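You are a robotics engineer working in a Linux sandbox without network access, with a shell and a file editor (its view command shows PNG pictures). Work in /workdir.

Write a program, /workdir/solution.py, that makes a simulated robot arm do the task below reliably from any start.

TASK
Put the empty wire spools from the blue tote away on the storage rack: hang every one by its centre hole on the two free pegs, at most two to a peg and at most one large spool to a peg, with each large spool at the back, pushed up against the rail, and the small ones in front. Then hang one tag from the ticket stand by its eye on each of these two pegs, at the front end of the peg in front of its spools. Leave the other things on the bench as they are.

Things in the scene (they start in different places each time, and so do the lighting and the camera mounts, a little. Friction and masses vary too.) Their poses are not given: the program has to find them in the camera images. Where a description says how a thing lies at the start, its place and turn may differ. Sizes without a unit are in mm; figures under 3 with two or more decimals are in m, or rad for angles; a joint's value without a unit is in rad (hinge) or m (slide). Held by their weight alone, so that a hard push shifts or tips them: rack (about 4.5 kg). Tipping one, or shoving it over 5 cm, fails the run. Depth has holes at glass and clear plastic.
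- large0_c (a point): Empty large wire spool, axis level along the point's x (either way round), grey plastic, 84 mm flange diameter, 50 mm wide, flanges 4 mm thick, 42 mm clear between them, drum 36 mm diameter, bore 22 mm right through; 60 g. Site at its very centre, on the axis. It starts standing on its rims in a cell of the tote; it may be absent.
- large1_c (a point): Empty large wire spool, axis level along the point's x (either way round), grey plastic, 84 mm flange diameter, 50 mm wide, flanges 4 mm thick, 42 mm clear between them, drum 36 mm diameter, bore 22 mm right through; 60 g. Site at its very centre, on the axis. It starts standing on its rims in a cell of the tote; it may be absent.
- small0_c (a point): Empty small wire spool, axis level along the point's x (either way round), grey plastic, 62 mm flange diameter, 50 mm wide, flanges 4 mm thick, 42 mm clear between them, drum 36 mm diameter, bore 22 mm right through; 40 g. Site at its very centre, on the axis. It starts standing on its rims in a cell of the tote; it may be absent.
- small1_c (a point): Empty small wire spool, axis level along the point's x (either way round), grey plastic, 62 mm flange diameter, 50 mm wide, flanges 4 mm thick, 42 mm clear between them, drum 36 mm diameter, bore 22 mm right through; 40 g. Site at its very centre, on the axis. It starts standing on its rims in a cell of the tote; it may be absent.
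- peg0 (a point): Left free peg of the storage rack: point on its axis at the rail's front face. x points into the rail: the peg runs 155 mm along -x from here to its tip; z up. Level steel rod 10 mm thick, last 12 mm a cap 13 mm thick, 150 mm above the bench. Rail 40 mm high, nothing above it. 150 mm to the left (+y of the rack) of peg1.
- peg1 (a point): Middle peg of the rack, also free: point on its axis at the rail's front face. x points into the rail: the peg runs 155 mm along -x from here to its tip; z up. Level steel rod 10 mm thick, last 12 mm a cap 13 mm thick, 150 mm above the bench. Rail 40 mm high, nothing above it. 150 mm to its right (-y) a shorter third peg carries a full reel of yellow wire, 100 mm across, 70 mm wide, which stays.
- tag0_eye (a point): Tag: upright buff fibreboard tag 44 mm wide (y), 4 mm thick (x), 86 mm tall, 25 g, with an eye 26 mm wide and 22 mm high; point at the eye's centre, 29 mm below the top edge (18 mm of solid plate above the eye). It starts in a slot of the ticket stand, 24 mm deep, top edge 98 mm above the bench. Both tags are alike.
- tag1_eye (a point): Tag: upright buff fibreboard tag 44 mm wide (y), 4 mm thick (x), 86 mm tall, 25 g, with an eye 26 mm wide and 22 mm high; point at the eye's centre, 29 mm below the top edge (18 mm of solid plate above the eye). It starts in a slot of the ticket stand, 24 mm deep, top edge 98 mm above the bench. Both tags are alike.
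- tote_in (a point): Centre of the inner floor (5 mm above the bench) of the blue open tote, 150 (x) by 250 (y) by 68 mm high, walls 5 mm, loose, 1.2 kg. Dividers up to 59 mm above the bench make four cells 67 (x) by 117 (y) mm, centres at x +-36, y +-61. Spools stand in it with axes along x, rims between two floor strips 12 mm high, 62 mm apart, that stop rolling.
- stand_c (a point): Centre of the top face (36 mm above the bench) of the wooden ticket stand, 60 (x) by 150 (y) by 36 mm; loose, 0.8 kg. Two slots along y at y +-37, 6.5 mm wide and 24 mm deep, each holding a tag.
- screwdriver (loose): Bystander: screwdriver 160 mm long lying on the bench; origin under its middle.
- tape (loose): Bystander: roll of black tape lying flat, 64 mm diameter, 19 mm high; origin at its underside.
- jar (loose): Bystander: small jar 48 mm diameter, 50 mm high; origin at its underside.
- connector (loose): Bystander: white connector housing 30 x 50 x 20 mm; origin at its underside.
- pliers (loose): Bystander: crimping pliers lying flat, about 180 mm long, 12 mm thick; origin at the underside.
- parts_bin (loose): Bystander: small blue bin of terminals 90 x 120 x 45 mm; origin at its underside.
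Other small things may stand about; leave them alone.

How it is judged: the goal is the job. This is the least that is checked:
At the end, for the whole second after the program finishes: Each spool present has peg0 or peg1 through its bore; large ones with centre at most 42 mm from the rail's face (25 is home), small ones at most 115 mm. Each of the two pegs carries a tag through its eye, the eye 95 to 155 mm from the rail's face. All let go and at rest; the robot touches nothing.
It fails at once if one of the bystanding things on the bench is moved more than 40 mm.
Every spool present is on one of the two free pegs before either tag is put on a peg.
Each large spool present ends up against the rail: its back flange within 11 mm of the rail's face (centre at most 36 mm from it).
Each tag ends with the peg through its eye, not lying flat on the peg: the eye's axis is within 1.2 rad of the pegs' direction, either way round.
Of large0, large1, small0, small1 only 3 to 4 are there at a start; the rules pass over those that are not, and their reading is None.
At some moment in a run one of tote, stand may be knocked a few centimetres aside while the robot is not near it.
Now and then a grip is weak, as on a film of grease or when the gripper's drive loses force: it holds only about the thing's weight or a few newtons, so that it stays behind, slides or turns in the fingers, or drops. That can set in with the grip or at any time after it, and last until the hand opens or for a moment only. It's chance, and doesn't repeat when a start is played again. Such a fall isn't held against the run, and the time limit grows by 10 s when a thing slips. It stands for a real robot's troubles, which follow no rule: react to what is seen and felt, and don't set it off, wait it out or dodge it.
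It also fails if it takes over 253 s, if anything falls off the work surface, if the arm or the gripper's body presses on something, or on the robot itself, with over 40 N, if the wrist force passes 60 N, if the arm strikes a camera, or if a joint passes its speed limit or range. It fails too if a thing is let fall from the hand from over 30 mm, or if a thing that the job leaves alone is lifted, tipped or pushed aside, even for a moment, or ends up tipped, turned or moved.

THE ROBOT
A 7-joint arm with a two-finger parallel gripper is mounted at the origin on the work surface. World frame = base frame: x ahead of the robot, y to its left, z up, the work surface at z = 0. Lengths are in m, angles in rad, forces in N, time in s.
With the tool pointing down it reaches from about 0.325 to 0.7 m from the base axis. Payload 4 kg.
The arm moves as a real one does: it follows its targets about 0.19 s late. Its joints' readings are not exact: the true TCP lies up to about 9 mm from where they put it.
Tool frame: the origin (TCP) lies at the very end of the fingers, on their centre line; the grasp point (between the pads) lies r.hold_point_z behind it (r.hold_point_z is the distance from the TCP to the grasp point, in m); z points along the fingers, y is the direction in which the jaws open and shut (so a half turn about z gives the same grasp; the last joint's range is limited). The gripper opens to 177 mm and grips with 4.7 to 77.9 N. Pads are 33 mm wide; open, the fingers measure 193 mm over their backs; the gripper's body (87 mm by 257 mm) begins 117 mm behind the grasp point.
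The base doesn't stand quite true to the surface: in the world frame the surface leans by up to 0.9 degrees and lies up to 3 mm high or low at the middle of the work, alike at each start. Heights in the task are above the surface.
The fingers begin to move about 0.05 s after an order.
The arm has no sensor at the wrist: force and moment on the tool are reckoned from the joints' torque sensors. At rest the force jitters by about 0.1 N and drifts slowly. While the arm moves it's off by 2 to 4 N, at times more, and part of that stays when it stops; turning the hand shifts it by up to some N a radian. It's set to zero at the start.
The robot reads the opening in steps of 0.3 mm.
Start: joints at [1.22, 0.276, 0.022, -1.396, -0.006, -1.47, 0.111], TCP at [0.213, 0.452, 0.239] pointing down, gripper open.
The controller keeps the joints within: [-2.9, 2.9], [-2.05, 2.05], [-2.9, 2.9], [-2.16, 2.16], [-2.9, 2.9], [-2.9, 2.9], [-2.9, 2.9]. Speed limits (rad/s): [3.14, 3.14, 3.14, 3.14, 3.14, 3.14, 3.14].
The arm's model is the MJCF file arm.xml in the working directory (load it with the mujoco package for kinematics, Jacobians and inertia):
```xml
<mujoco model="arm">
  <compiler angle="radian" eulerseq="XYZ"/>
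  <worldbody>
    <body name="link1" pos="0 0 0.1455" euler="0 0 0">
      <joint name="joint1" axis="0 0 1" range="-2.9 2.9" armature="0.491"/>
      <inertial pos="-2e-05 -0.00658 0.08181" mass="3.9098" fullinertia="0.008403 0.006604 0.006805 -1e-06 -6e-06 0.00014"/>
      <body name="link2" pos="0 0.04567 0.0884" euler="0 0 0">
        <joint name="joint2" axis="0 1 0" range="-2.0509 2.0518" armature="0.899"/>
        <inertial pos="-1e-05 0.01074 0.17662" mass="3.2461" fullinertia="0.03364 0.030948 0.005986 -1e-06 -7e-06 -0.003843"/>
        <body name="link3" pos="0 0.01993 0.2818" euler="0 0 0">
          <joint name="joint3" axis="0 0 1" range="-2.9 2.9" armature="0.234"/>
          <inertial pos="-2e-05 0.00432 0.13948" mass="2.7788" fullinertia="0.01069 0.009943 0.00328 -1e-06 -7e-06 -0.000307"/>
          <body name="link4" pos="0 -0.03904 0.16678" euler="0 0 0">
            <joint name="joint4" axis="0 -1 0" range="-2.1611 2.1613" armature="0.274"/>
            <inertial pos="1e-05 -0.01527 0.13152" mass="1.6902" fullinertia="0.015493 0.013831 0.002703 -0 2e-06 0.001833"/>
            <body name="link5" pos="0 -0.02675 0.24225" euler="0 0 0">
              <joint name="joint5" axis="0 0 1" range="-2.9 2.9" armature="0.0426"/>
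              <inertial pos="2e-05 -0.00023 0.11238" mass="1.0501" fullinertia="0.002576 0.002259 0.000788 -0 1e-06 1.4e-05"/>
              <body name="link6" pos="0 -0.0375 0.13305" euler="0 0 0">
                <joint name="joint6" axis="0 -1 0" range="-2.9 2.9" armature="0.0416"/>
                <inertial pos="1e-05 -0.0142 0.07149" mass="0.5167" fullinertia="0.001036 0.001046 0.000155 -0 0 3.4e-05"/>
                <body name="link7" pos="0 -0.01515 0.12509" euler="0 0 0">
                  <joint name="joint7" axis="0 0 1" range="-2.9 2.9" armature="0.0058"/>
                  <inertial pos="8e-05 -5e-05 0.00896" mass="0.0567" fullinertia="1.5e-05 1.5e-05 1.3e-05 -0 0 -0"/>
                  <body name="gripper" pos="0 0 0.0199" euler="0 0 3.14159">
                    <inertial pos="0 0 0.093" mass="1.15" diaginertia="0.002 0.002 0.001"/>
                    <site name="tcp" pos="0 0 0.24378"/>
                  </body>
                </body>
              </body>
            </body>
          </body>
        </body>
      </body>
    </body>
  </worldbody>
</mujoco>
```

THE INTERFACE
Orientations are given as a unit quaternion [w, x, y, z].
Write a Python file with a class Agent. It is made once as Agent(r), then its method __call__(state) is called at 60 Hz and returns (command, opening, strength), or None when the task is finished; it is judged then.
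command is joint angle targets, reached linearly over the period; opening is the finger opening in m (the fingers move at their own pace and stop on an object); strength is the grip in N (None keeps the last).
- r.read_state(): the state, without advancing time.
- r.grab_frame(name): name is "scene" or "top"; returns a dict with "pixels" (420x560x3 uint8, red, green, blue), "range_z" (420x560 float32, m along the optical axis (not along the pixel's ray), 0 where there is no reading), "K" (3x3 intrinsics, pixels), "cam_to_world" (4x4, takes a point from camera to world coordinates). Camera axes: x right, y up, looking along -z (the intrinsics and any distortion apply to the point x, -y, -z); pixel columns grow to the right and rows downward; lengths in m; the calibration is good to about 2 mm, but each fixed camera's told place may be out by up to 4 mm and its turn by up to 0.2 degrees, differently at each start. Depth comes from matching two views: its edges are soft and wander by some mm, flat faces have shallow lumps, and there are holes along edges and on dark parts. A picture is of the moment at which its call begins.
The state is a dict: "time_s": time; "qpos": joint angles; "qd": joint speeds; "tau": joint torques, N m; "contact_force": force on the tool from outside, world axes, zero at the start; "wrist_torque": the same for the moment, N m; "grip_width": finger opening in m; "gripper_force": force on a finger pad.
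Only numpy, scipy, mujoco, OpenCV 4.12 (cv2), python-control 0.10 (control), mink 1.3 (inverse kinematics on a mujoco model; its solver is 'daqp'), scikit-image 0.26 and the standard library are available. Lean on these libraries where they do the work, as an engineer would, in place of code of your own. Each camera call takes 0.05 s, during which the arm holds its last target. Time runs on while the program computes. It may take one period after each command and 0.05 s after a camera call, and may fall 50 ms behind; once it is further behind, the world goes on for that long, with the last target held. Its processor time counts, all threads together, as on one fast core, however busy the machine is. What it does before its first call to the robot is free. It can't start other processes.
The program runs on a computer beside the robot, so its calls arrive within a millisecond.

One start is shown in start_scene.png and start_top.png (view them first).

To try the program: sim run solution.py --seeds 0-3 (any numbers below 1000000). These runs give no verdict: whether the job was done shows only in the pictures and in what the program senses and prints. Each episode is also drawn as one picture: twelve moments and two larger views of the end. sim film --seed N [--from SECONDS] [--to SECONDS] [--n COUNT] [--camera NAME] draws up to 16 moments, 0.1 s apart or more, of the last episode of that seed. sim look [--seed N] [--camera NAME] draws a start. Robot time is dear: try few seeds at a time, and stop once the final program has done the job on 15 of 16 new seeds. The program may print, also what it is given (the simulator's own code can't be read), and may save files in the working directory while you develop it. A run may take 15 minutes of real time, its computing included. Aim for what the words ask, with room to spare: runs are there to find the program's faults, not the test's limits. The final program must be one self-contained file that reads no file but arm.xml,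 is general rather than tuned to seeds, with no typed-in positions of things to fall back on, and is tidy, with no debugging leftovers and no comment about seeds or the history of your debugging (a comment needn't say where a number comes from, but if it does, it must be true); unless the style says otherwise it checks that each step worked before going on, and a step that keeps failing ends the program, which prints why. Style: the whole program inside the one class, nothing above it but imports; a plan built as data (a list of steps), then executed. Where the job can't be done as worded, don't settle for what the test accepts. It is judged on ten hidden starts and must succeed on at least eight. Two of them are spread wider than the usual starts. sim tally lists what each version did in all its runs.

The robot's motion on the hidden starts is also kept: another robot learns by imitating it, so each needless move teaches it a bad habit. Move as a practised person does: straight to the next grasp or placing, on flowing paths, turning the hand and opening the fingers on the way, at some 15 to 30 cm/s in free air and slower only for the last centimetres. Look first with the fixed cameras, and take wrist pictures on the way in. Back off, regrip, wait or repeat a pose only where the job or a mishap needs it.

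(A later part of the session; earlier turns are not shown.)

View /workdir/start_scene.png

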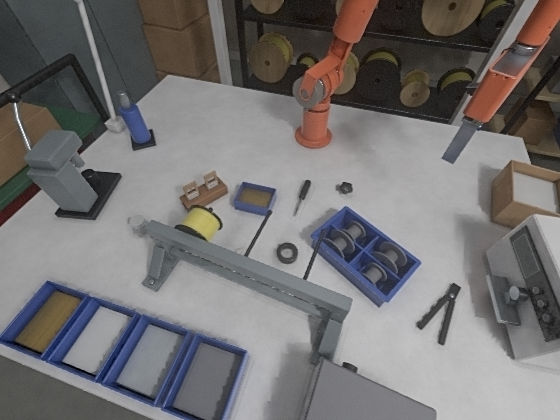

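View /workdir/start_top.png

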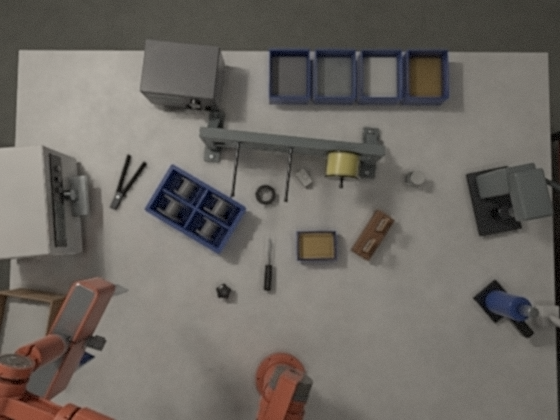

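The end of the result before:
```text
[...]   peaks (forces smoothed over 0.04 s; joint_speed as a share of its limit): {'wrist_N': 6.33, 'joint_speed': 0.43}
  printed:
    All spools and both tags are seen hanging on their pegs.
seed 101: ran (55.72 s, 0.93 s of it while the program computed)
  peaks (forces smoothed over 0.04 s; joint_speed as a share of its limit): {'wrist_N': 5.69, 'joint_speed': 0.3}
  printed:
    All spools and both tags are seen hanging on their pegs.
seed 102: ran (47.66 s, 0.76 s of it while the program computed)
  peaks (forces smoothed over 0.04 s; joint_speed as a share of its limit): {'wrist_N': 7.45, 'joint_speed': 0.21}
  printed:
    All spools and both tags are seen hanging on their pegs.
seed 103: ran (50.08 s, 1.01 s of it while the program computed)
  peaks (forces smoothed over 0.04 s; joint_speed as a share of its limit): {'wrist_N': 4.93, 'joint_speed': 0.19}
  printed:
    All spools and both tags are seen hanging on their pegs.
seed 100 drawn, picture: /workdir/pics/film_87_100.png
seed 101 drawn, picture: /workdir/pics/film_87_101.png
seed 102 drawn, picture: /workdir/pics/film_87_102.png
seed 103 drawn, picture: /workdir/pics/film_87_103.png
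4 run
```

```bash
cd /workdir && cat > ends.py <<'E'
import sys,glob,cv2,os,numpy as np
rows=[]
for s in sys.argv[1:]:
    im=cv2.imread(max(glob.glob(f'pics/film_*_{s}.png'),key=os.path.getmtime))
    r=np.hstack([cv2.resize(im[:225,:300],(600,450),interpolation=cv2.INTER_CUBIC),im[675:,600:],im[675:,:600]])[60:400].copy()
    cv2.putText(r,s,(5,25),0,.8,(0,255,255),2);rows.append(r)
cv2.imwrite('pics/ends.png',np.vstack(rows))
E
python ends.py 100 101 102 103
```

View /workdir/pics/ends.png

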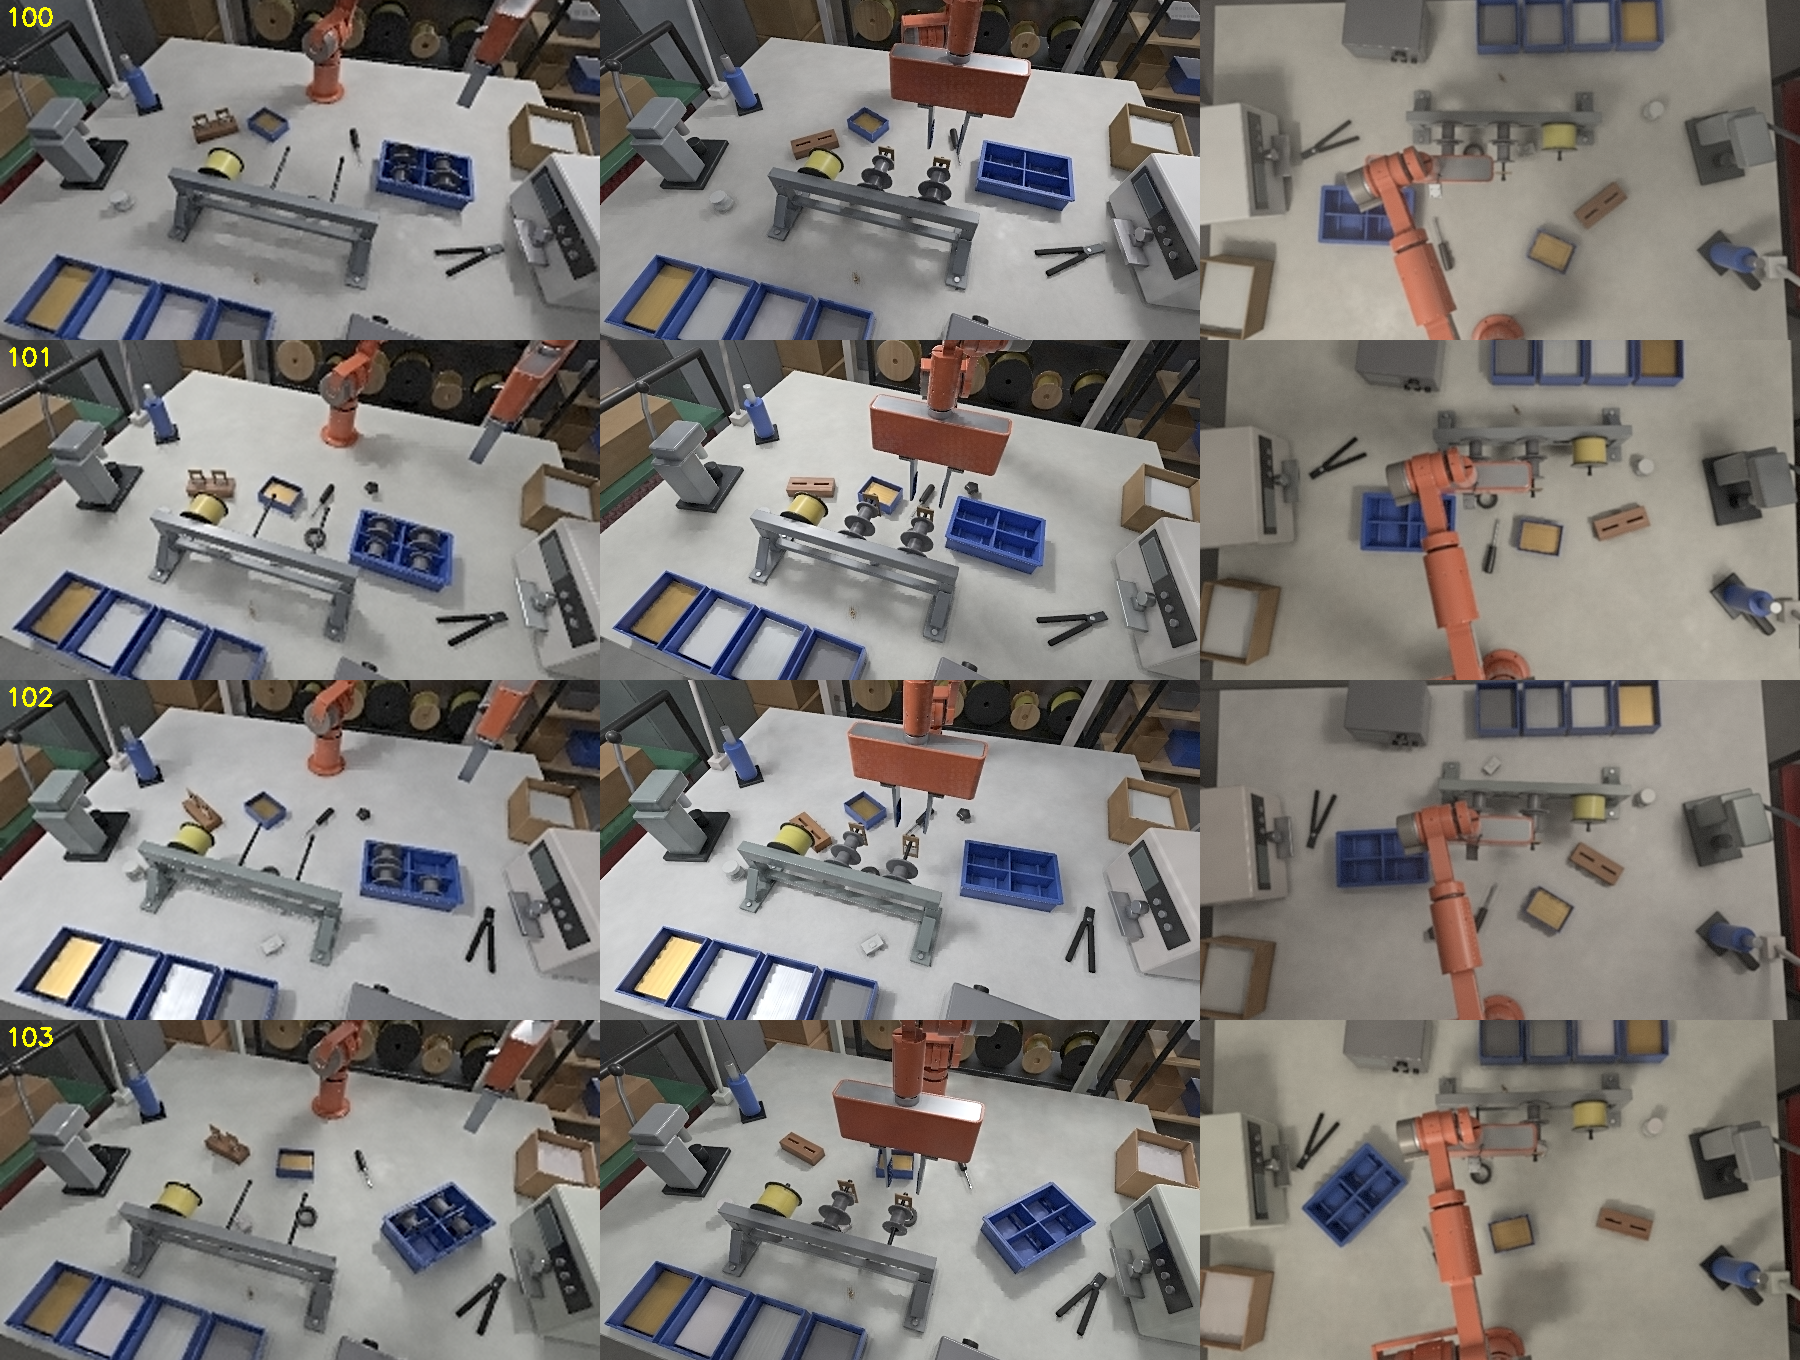

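```bash
cd /workdir && sim run solution.py --seeds 104-107 | grep -v drawn; python ends.py 104 105 106 107
```

View /workdir/pics/ends.png

```text
seed 104: ran (56.33 s, 1.4 s of it while the program computed)
  peaks (forces smoothed over 0.04 s; joint_speed as a share of its limit): {'wrist_N': 5.53, 'joint_speed': 0.47}
  printed:
    All spools and both tags are seen hanging on their pegs.
seed 105: ran (48.75 s, 1.08 s of it while the program computed)
  peaks (forces smoothed over 0.04 s; joint_speed as a share of its limit): {'wrist_N': 6.22, 'joint_speed': 0.45}
  printed:
    All spools and both tags are seen hanging on their pegs.
seed 106: ran (48.27 s, 0.95 s of it while the program computed)
  peaks (forces smoothed over 0.04 s; joint_speed as a share of its limit): {'wrist_N': 6.3, 'joint_speed': 0.33}
  printed:
    All spools and both tags are seen hanging on their pegs.
seed 107: ran (48.86 s, 1.11 s of it while the program computed)
  peaks (forces smoothed over 0.04 s; joint_speed as a share of its limit): {'wrist_N': 5.82, 'joint_speed': 0.35}
  printed:
    All spools and both tags are seen hanging on their pegs.
4 run
```

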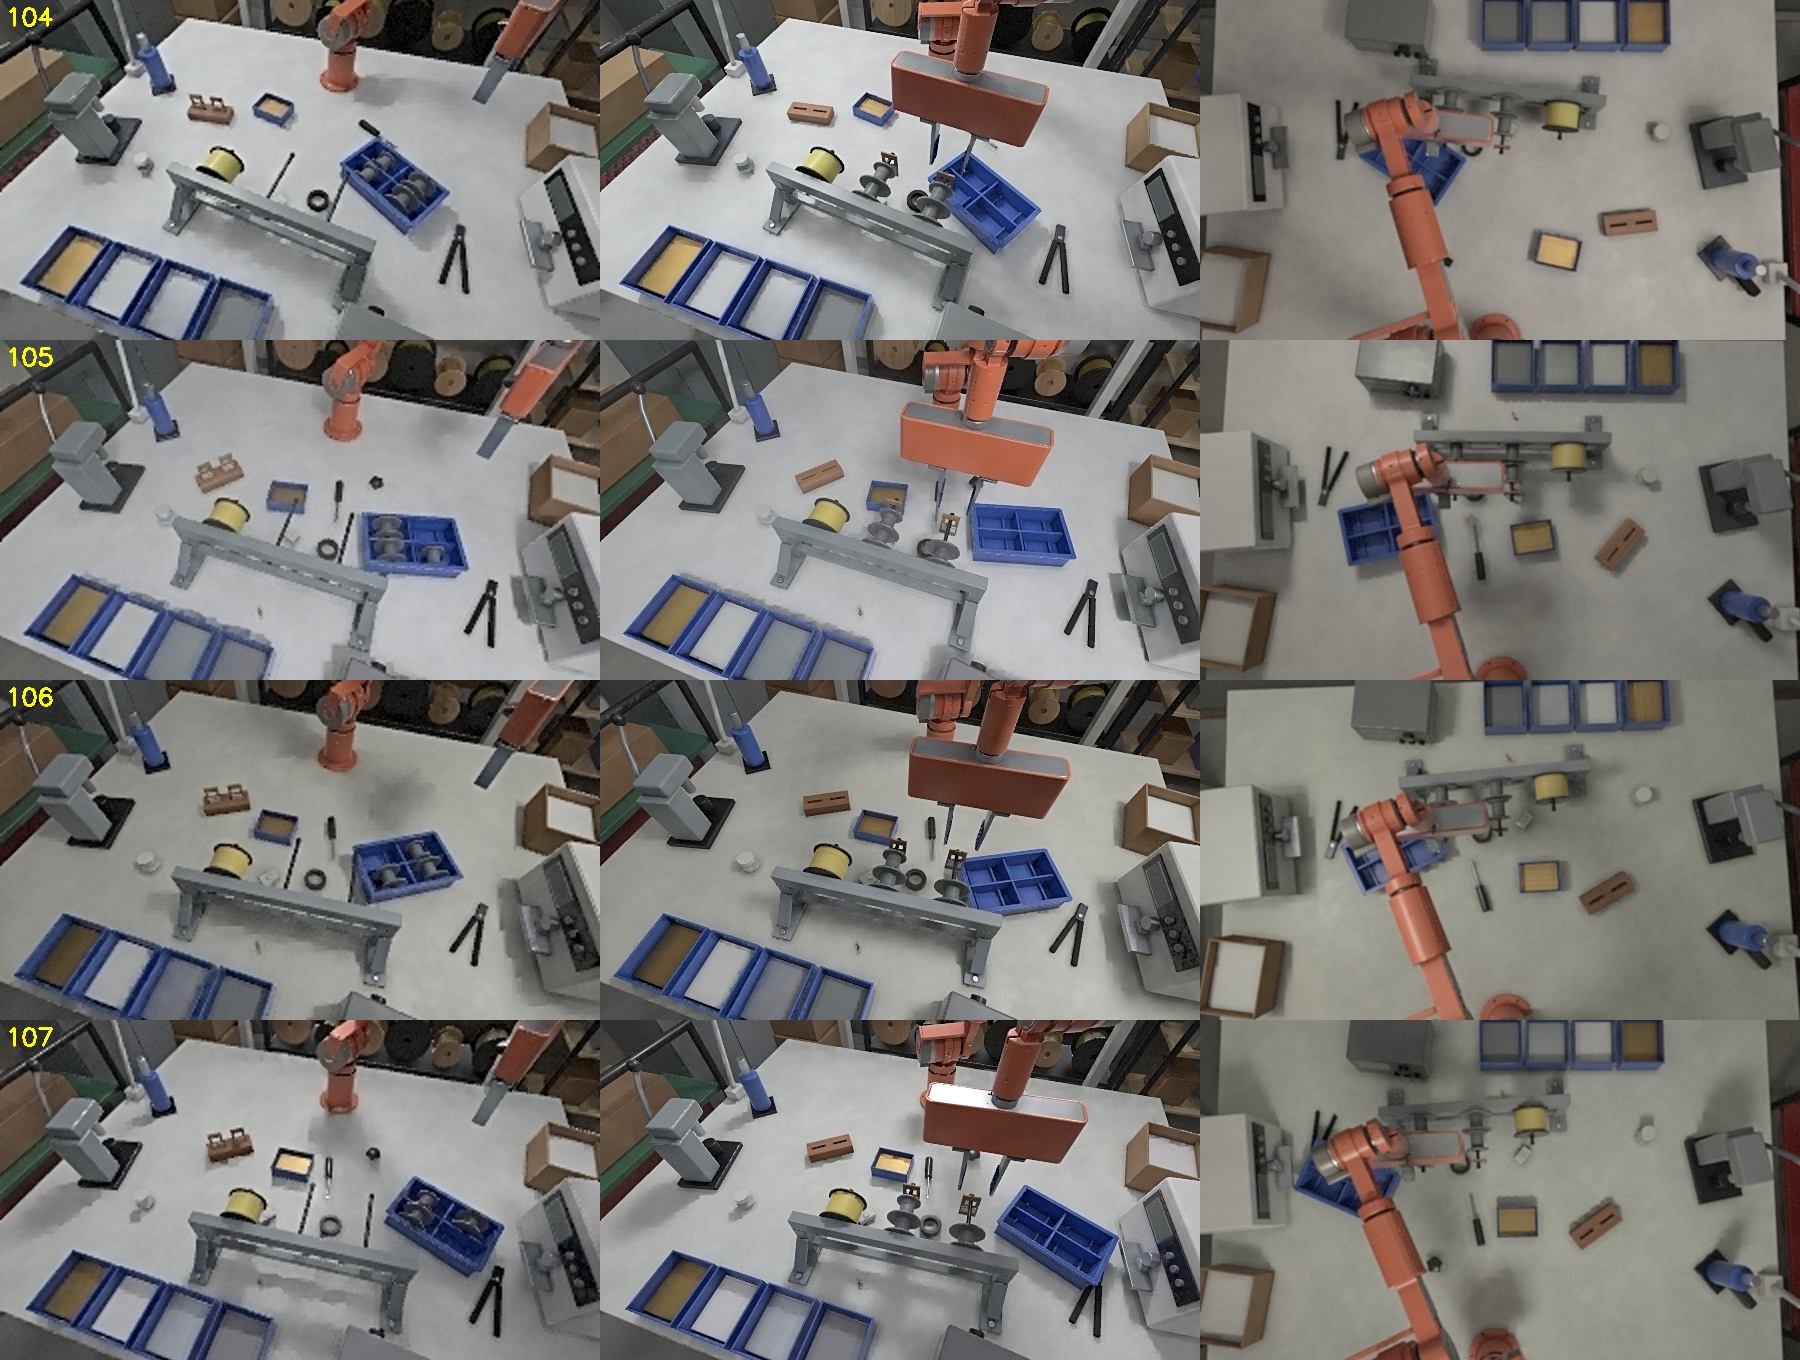

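```bash
cd /workdir && sim run solution.py --seeds 108-111 | grep -v drawn; python ends.py 108 109 110 111
```

View /workdir/pics/ends.png

```text
seed 108: ran (56.33 s, 1.08 s of it while the program computed)
  peaks (forces smoothed over 0.04 s; joint_speed as a share of its limit): {'wrist_N': 5.45, 'joint_speed': 0.27}
  printed:
    All spools and both tags are seen hanging on their pegs.
seed 109: ran (58.61 s, 1.07 s of it while the program computed)
  peaks (forces smoothed over 0.04 s; joint_speed as a share of its limit): {'wrist_N': 6.59, 'joint_speed': 0.36}
  printed:
    All spools and both tags are seen hanging on their pegs.
seed 110: ran (58.78 s, 1.06 s of it while the program computed)
  peaks (forces smoothed over 0.04 s; joint_speed as a share of its limit): {'wrist_N': 5.47, 'joint_speed': 0.61}
  printed:
    43.6 s: tag1: the grip went slack; gripping again
    All spools and both tags are seen hanging on their pegs.
seed 111: ran (47.68 s, 1.24 s of it while the program computed)
  peaks (forces smoothed over 0.04 s; joint_speed as a share of its limit): {'wrist_N': 5.76, 'joint_speed': 0.23}
  printed:
    All spools and both tags are seen hanging on their pegs.
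4 run
```

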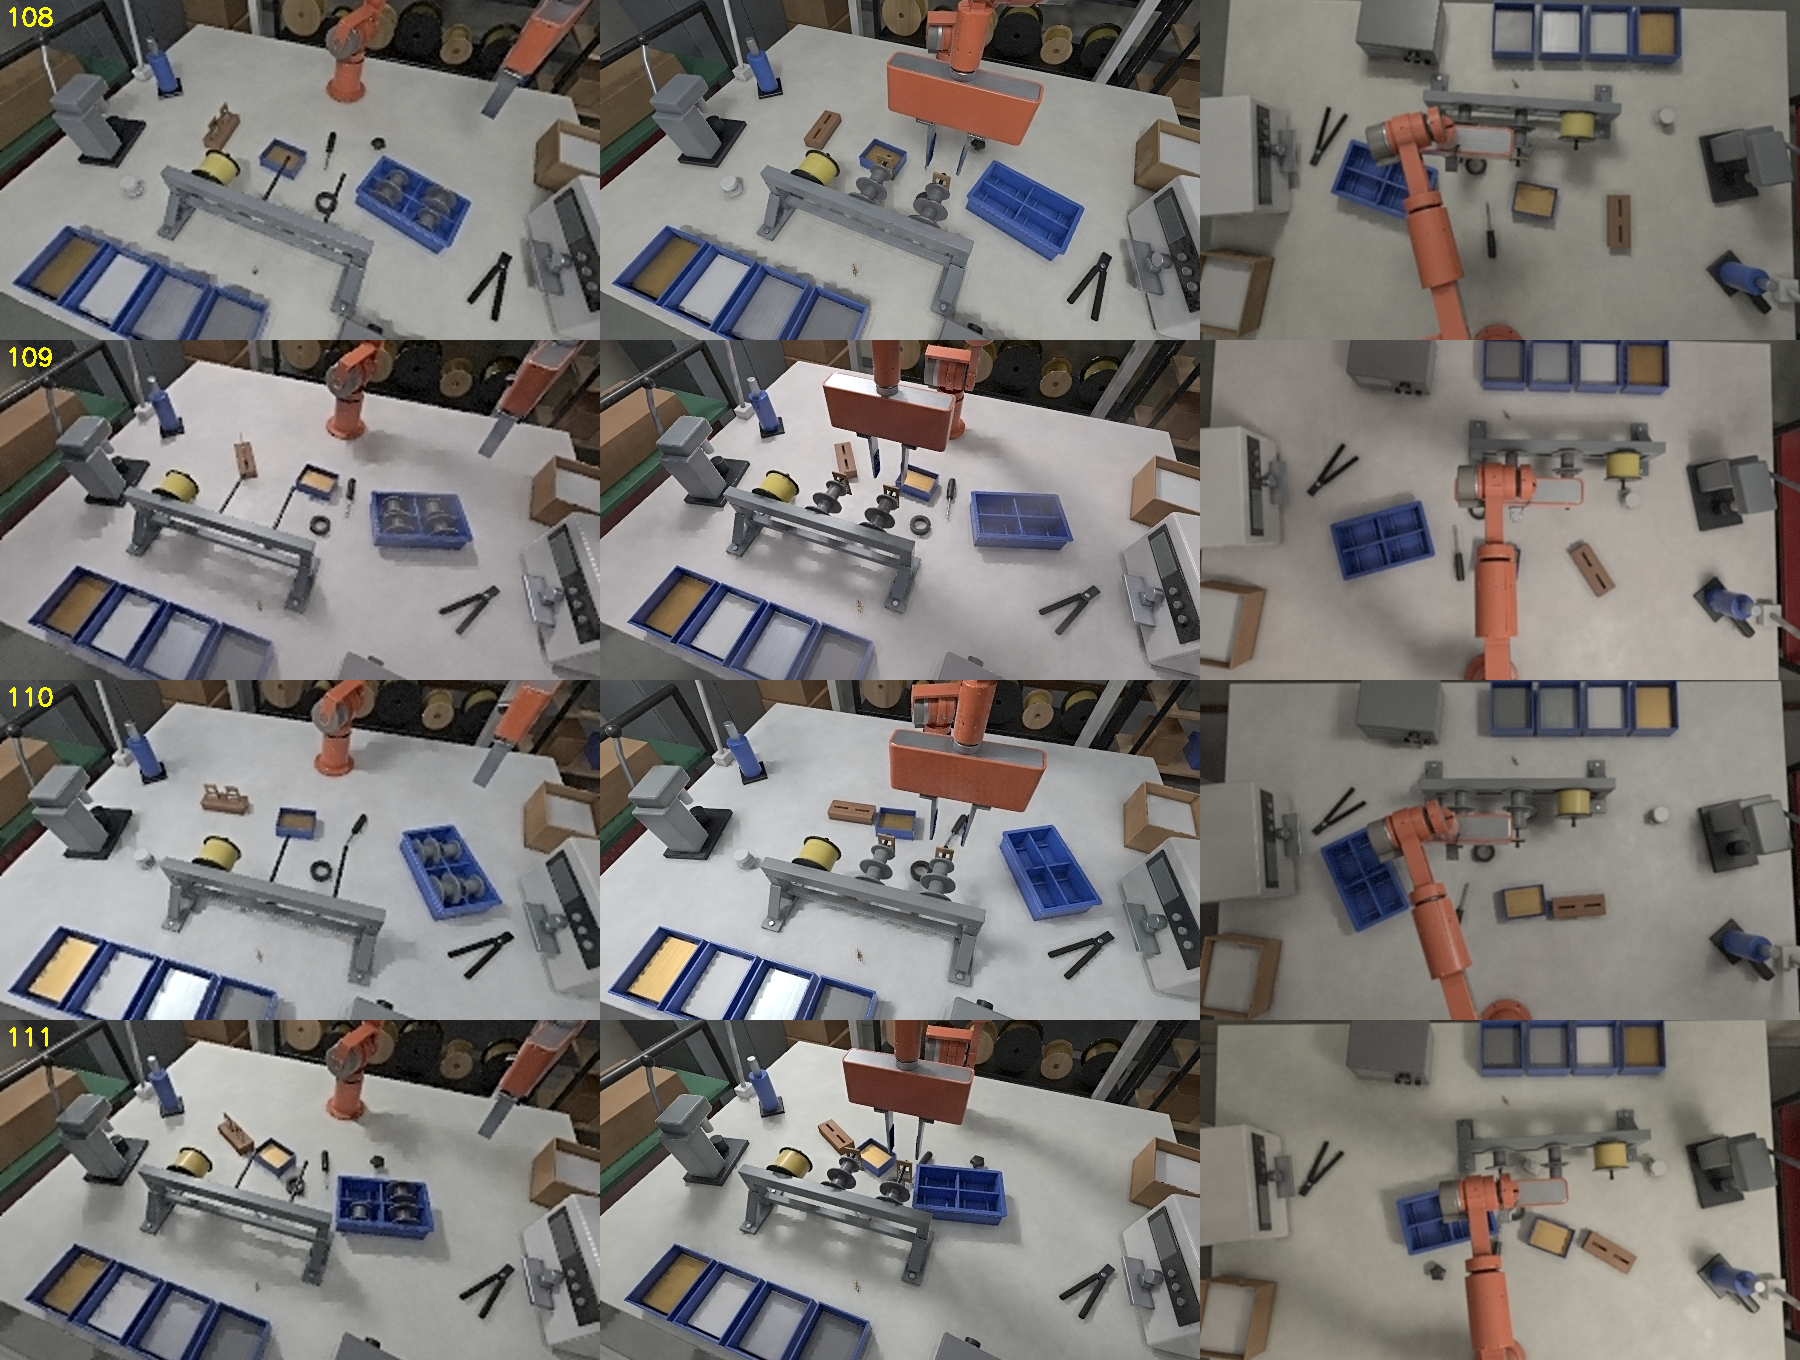

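```bash
cd /workdir && sim run solution.py --seeds 112-115 | grep -v drawn; python ends.py 112 113 114 115; md5sum solution.py; sim tally | tail -12
```

View /workdir/pics/ends.png

```text
seed 112: ran (49.16 s, 1.31 s of it while the program computed)
  peaks (forces smoothed over 0.04 s; joint_speed as a share of its limit): {'wrist_N': 4.79, 'joint_speed': 0.62}
  printed:
    All spools and both tags are seen hanging on their pegs.
seed 113: ran (49.03 s, 1.27 s of it while the program computed)
  peaks (forces smoothed over 0.04 s; joint_speed as a share of its limit): {'wrist_N': 5.54, 'joint_speed': 0.47}
  printed:
    15.6 s: small1: the grip went slack; gripping again
    All spools and both tags are seen hanging on their pegs.
seed 114: ran (52.63 s, 1.02 s of it while the program computed)
  peaks (forces smoothed over 0.04 s; joint_speed as a share of its limit): {'wrist_N': 5.76, 'joint_speed': 0.4}
  printed:
    16.4 s: small0: the grip went slack; gripping again
    37.9 s: tag1: the grip went slack; gripping again
    All spools and both tags are seen hanging on their pegs.
seed 115: ran (60.16 s, 0.97 s of it while the program computed)
  peaks (forces smoothed over 0.04 s; joint_speed as a share of its limit): {'wrist_N': 5.74, 'joint_speed': 0.31}
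  printed:
    24.2 s: large1: the grip went slack; gripping again
    52.1 s: tag0: the grip went slack; gripping again
    All spools and both tags are seen hanging on their pegs.
4 run
d12a6daa7bc6b6cfd8d4fcac8ca248ed  solution.py
version 7, dev.py: 4 runs, on seeds 1-4; peak wrist force 7 N, highest fall 46 mm, largest shift of a thing to be left alone 138 mm
version 8, dev.py: 6 runs, on seeds 1-6; peak wrist force 63 N, highest fall 72 mm, largest shift of a thing to be left alone 149 mm
version 9, dev.py: 6 runs, on seeds 1-6; peak wrist force 5 N, highest fall 51 mm, largest shift of a thing to be left alone 71 mm
version 10, dev.py: 5 runs, on seeds 1-5; peak wrist force 10 N, highest fall 83 mm, largest shift of a thing to be left alone 149 mm
version 11, dev.py: 5 runs, on seeds 1-5; peak wrist force 24 N, highest fall 83 mm, largest shift of a thing to be left alone 150 mm
version 12, dev.py: 5 runs, on seeds 1-5; peak wrist force 44 N, highest fall 74 mm, largest shift of a thing to be left alone 134 mm
version 13, dev.py: 2 runs, on seeds 3-4; peak wrist force 11 N, highest fall 59 mm, largest shift of a thing to be left alone 134 mm
version 14, dev.py: 12 runs, on seeds 12-23; peak wrist force 26 N, highest fall 4 mm, largest shift of a thing to be left alone 147 mm
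version 15, dev.py: 6 runs, on seeds 1,8,10,13,15-16; peak wrist force 62 N, highest fall 1 mm, largest shift of a thing to be left alone 147 mm
version 16, dev.py: 1 runs, on seeds 15; peak wrist force 11 N, highest fall 0 mm, largest shift of a thing to be left alone 146 mm
version 17, dev.py: 1 runs, on seeds 15; peak wrist force 14 N, highest fall 1 mm, largest shift of a thing to be left alone 147 mm
version 18, solution.py as it stands: 16 runs, on seeds 100-115; peak wrist force 8 N, highest fall 1 mm, largest shift of a thing to be left alone 108 mm
```

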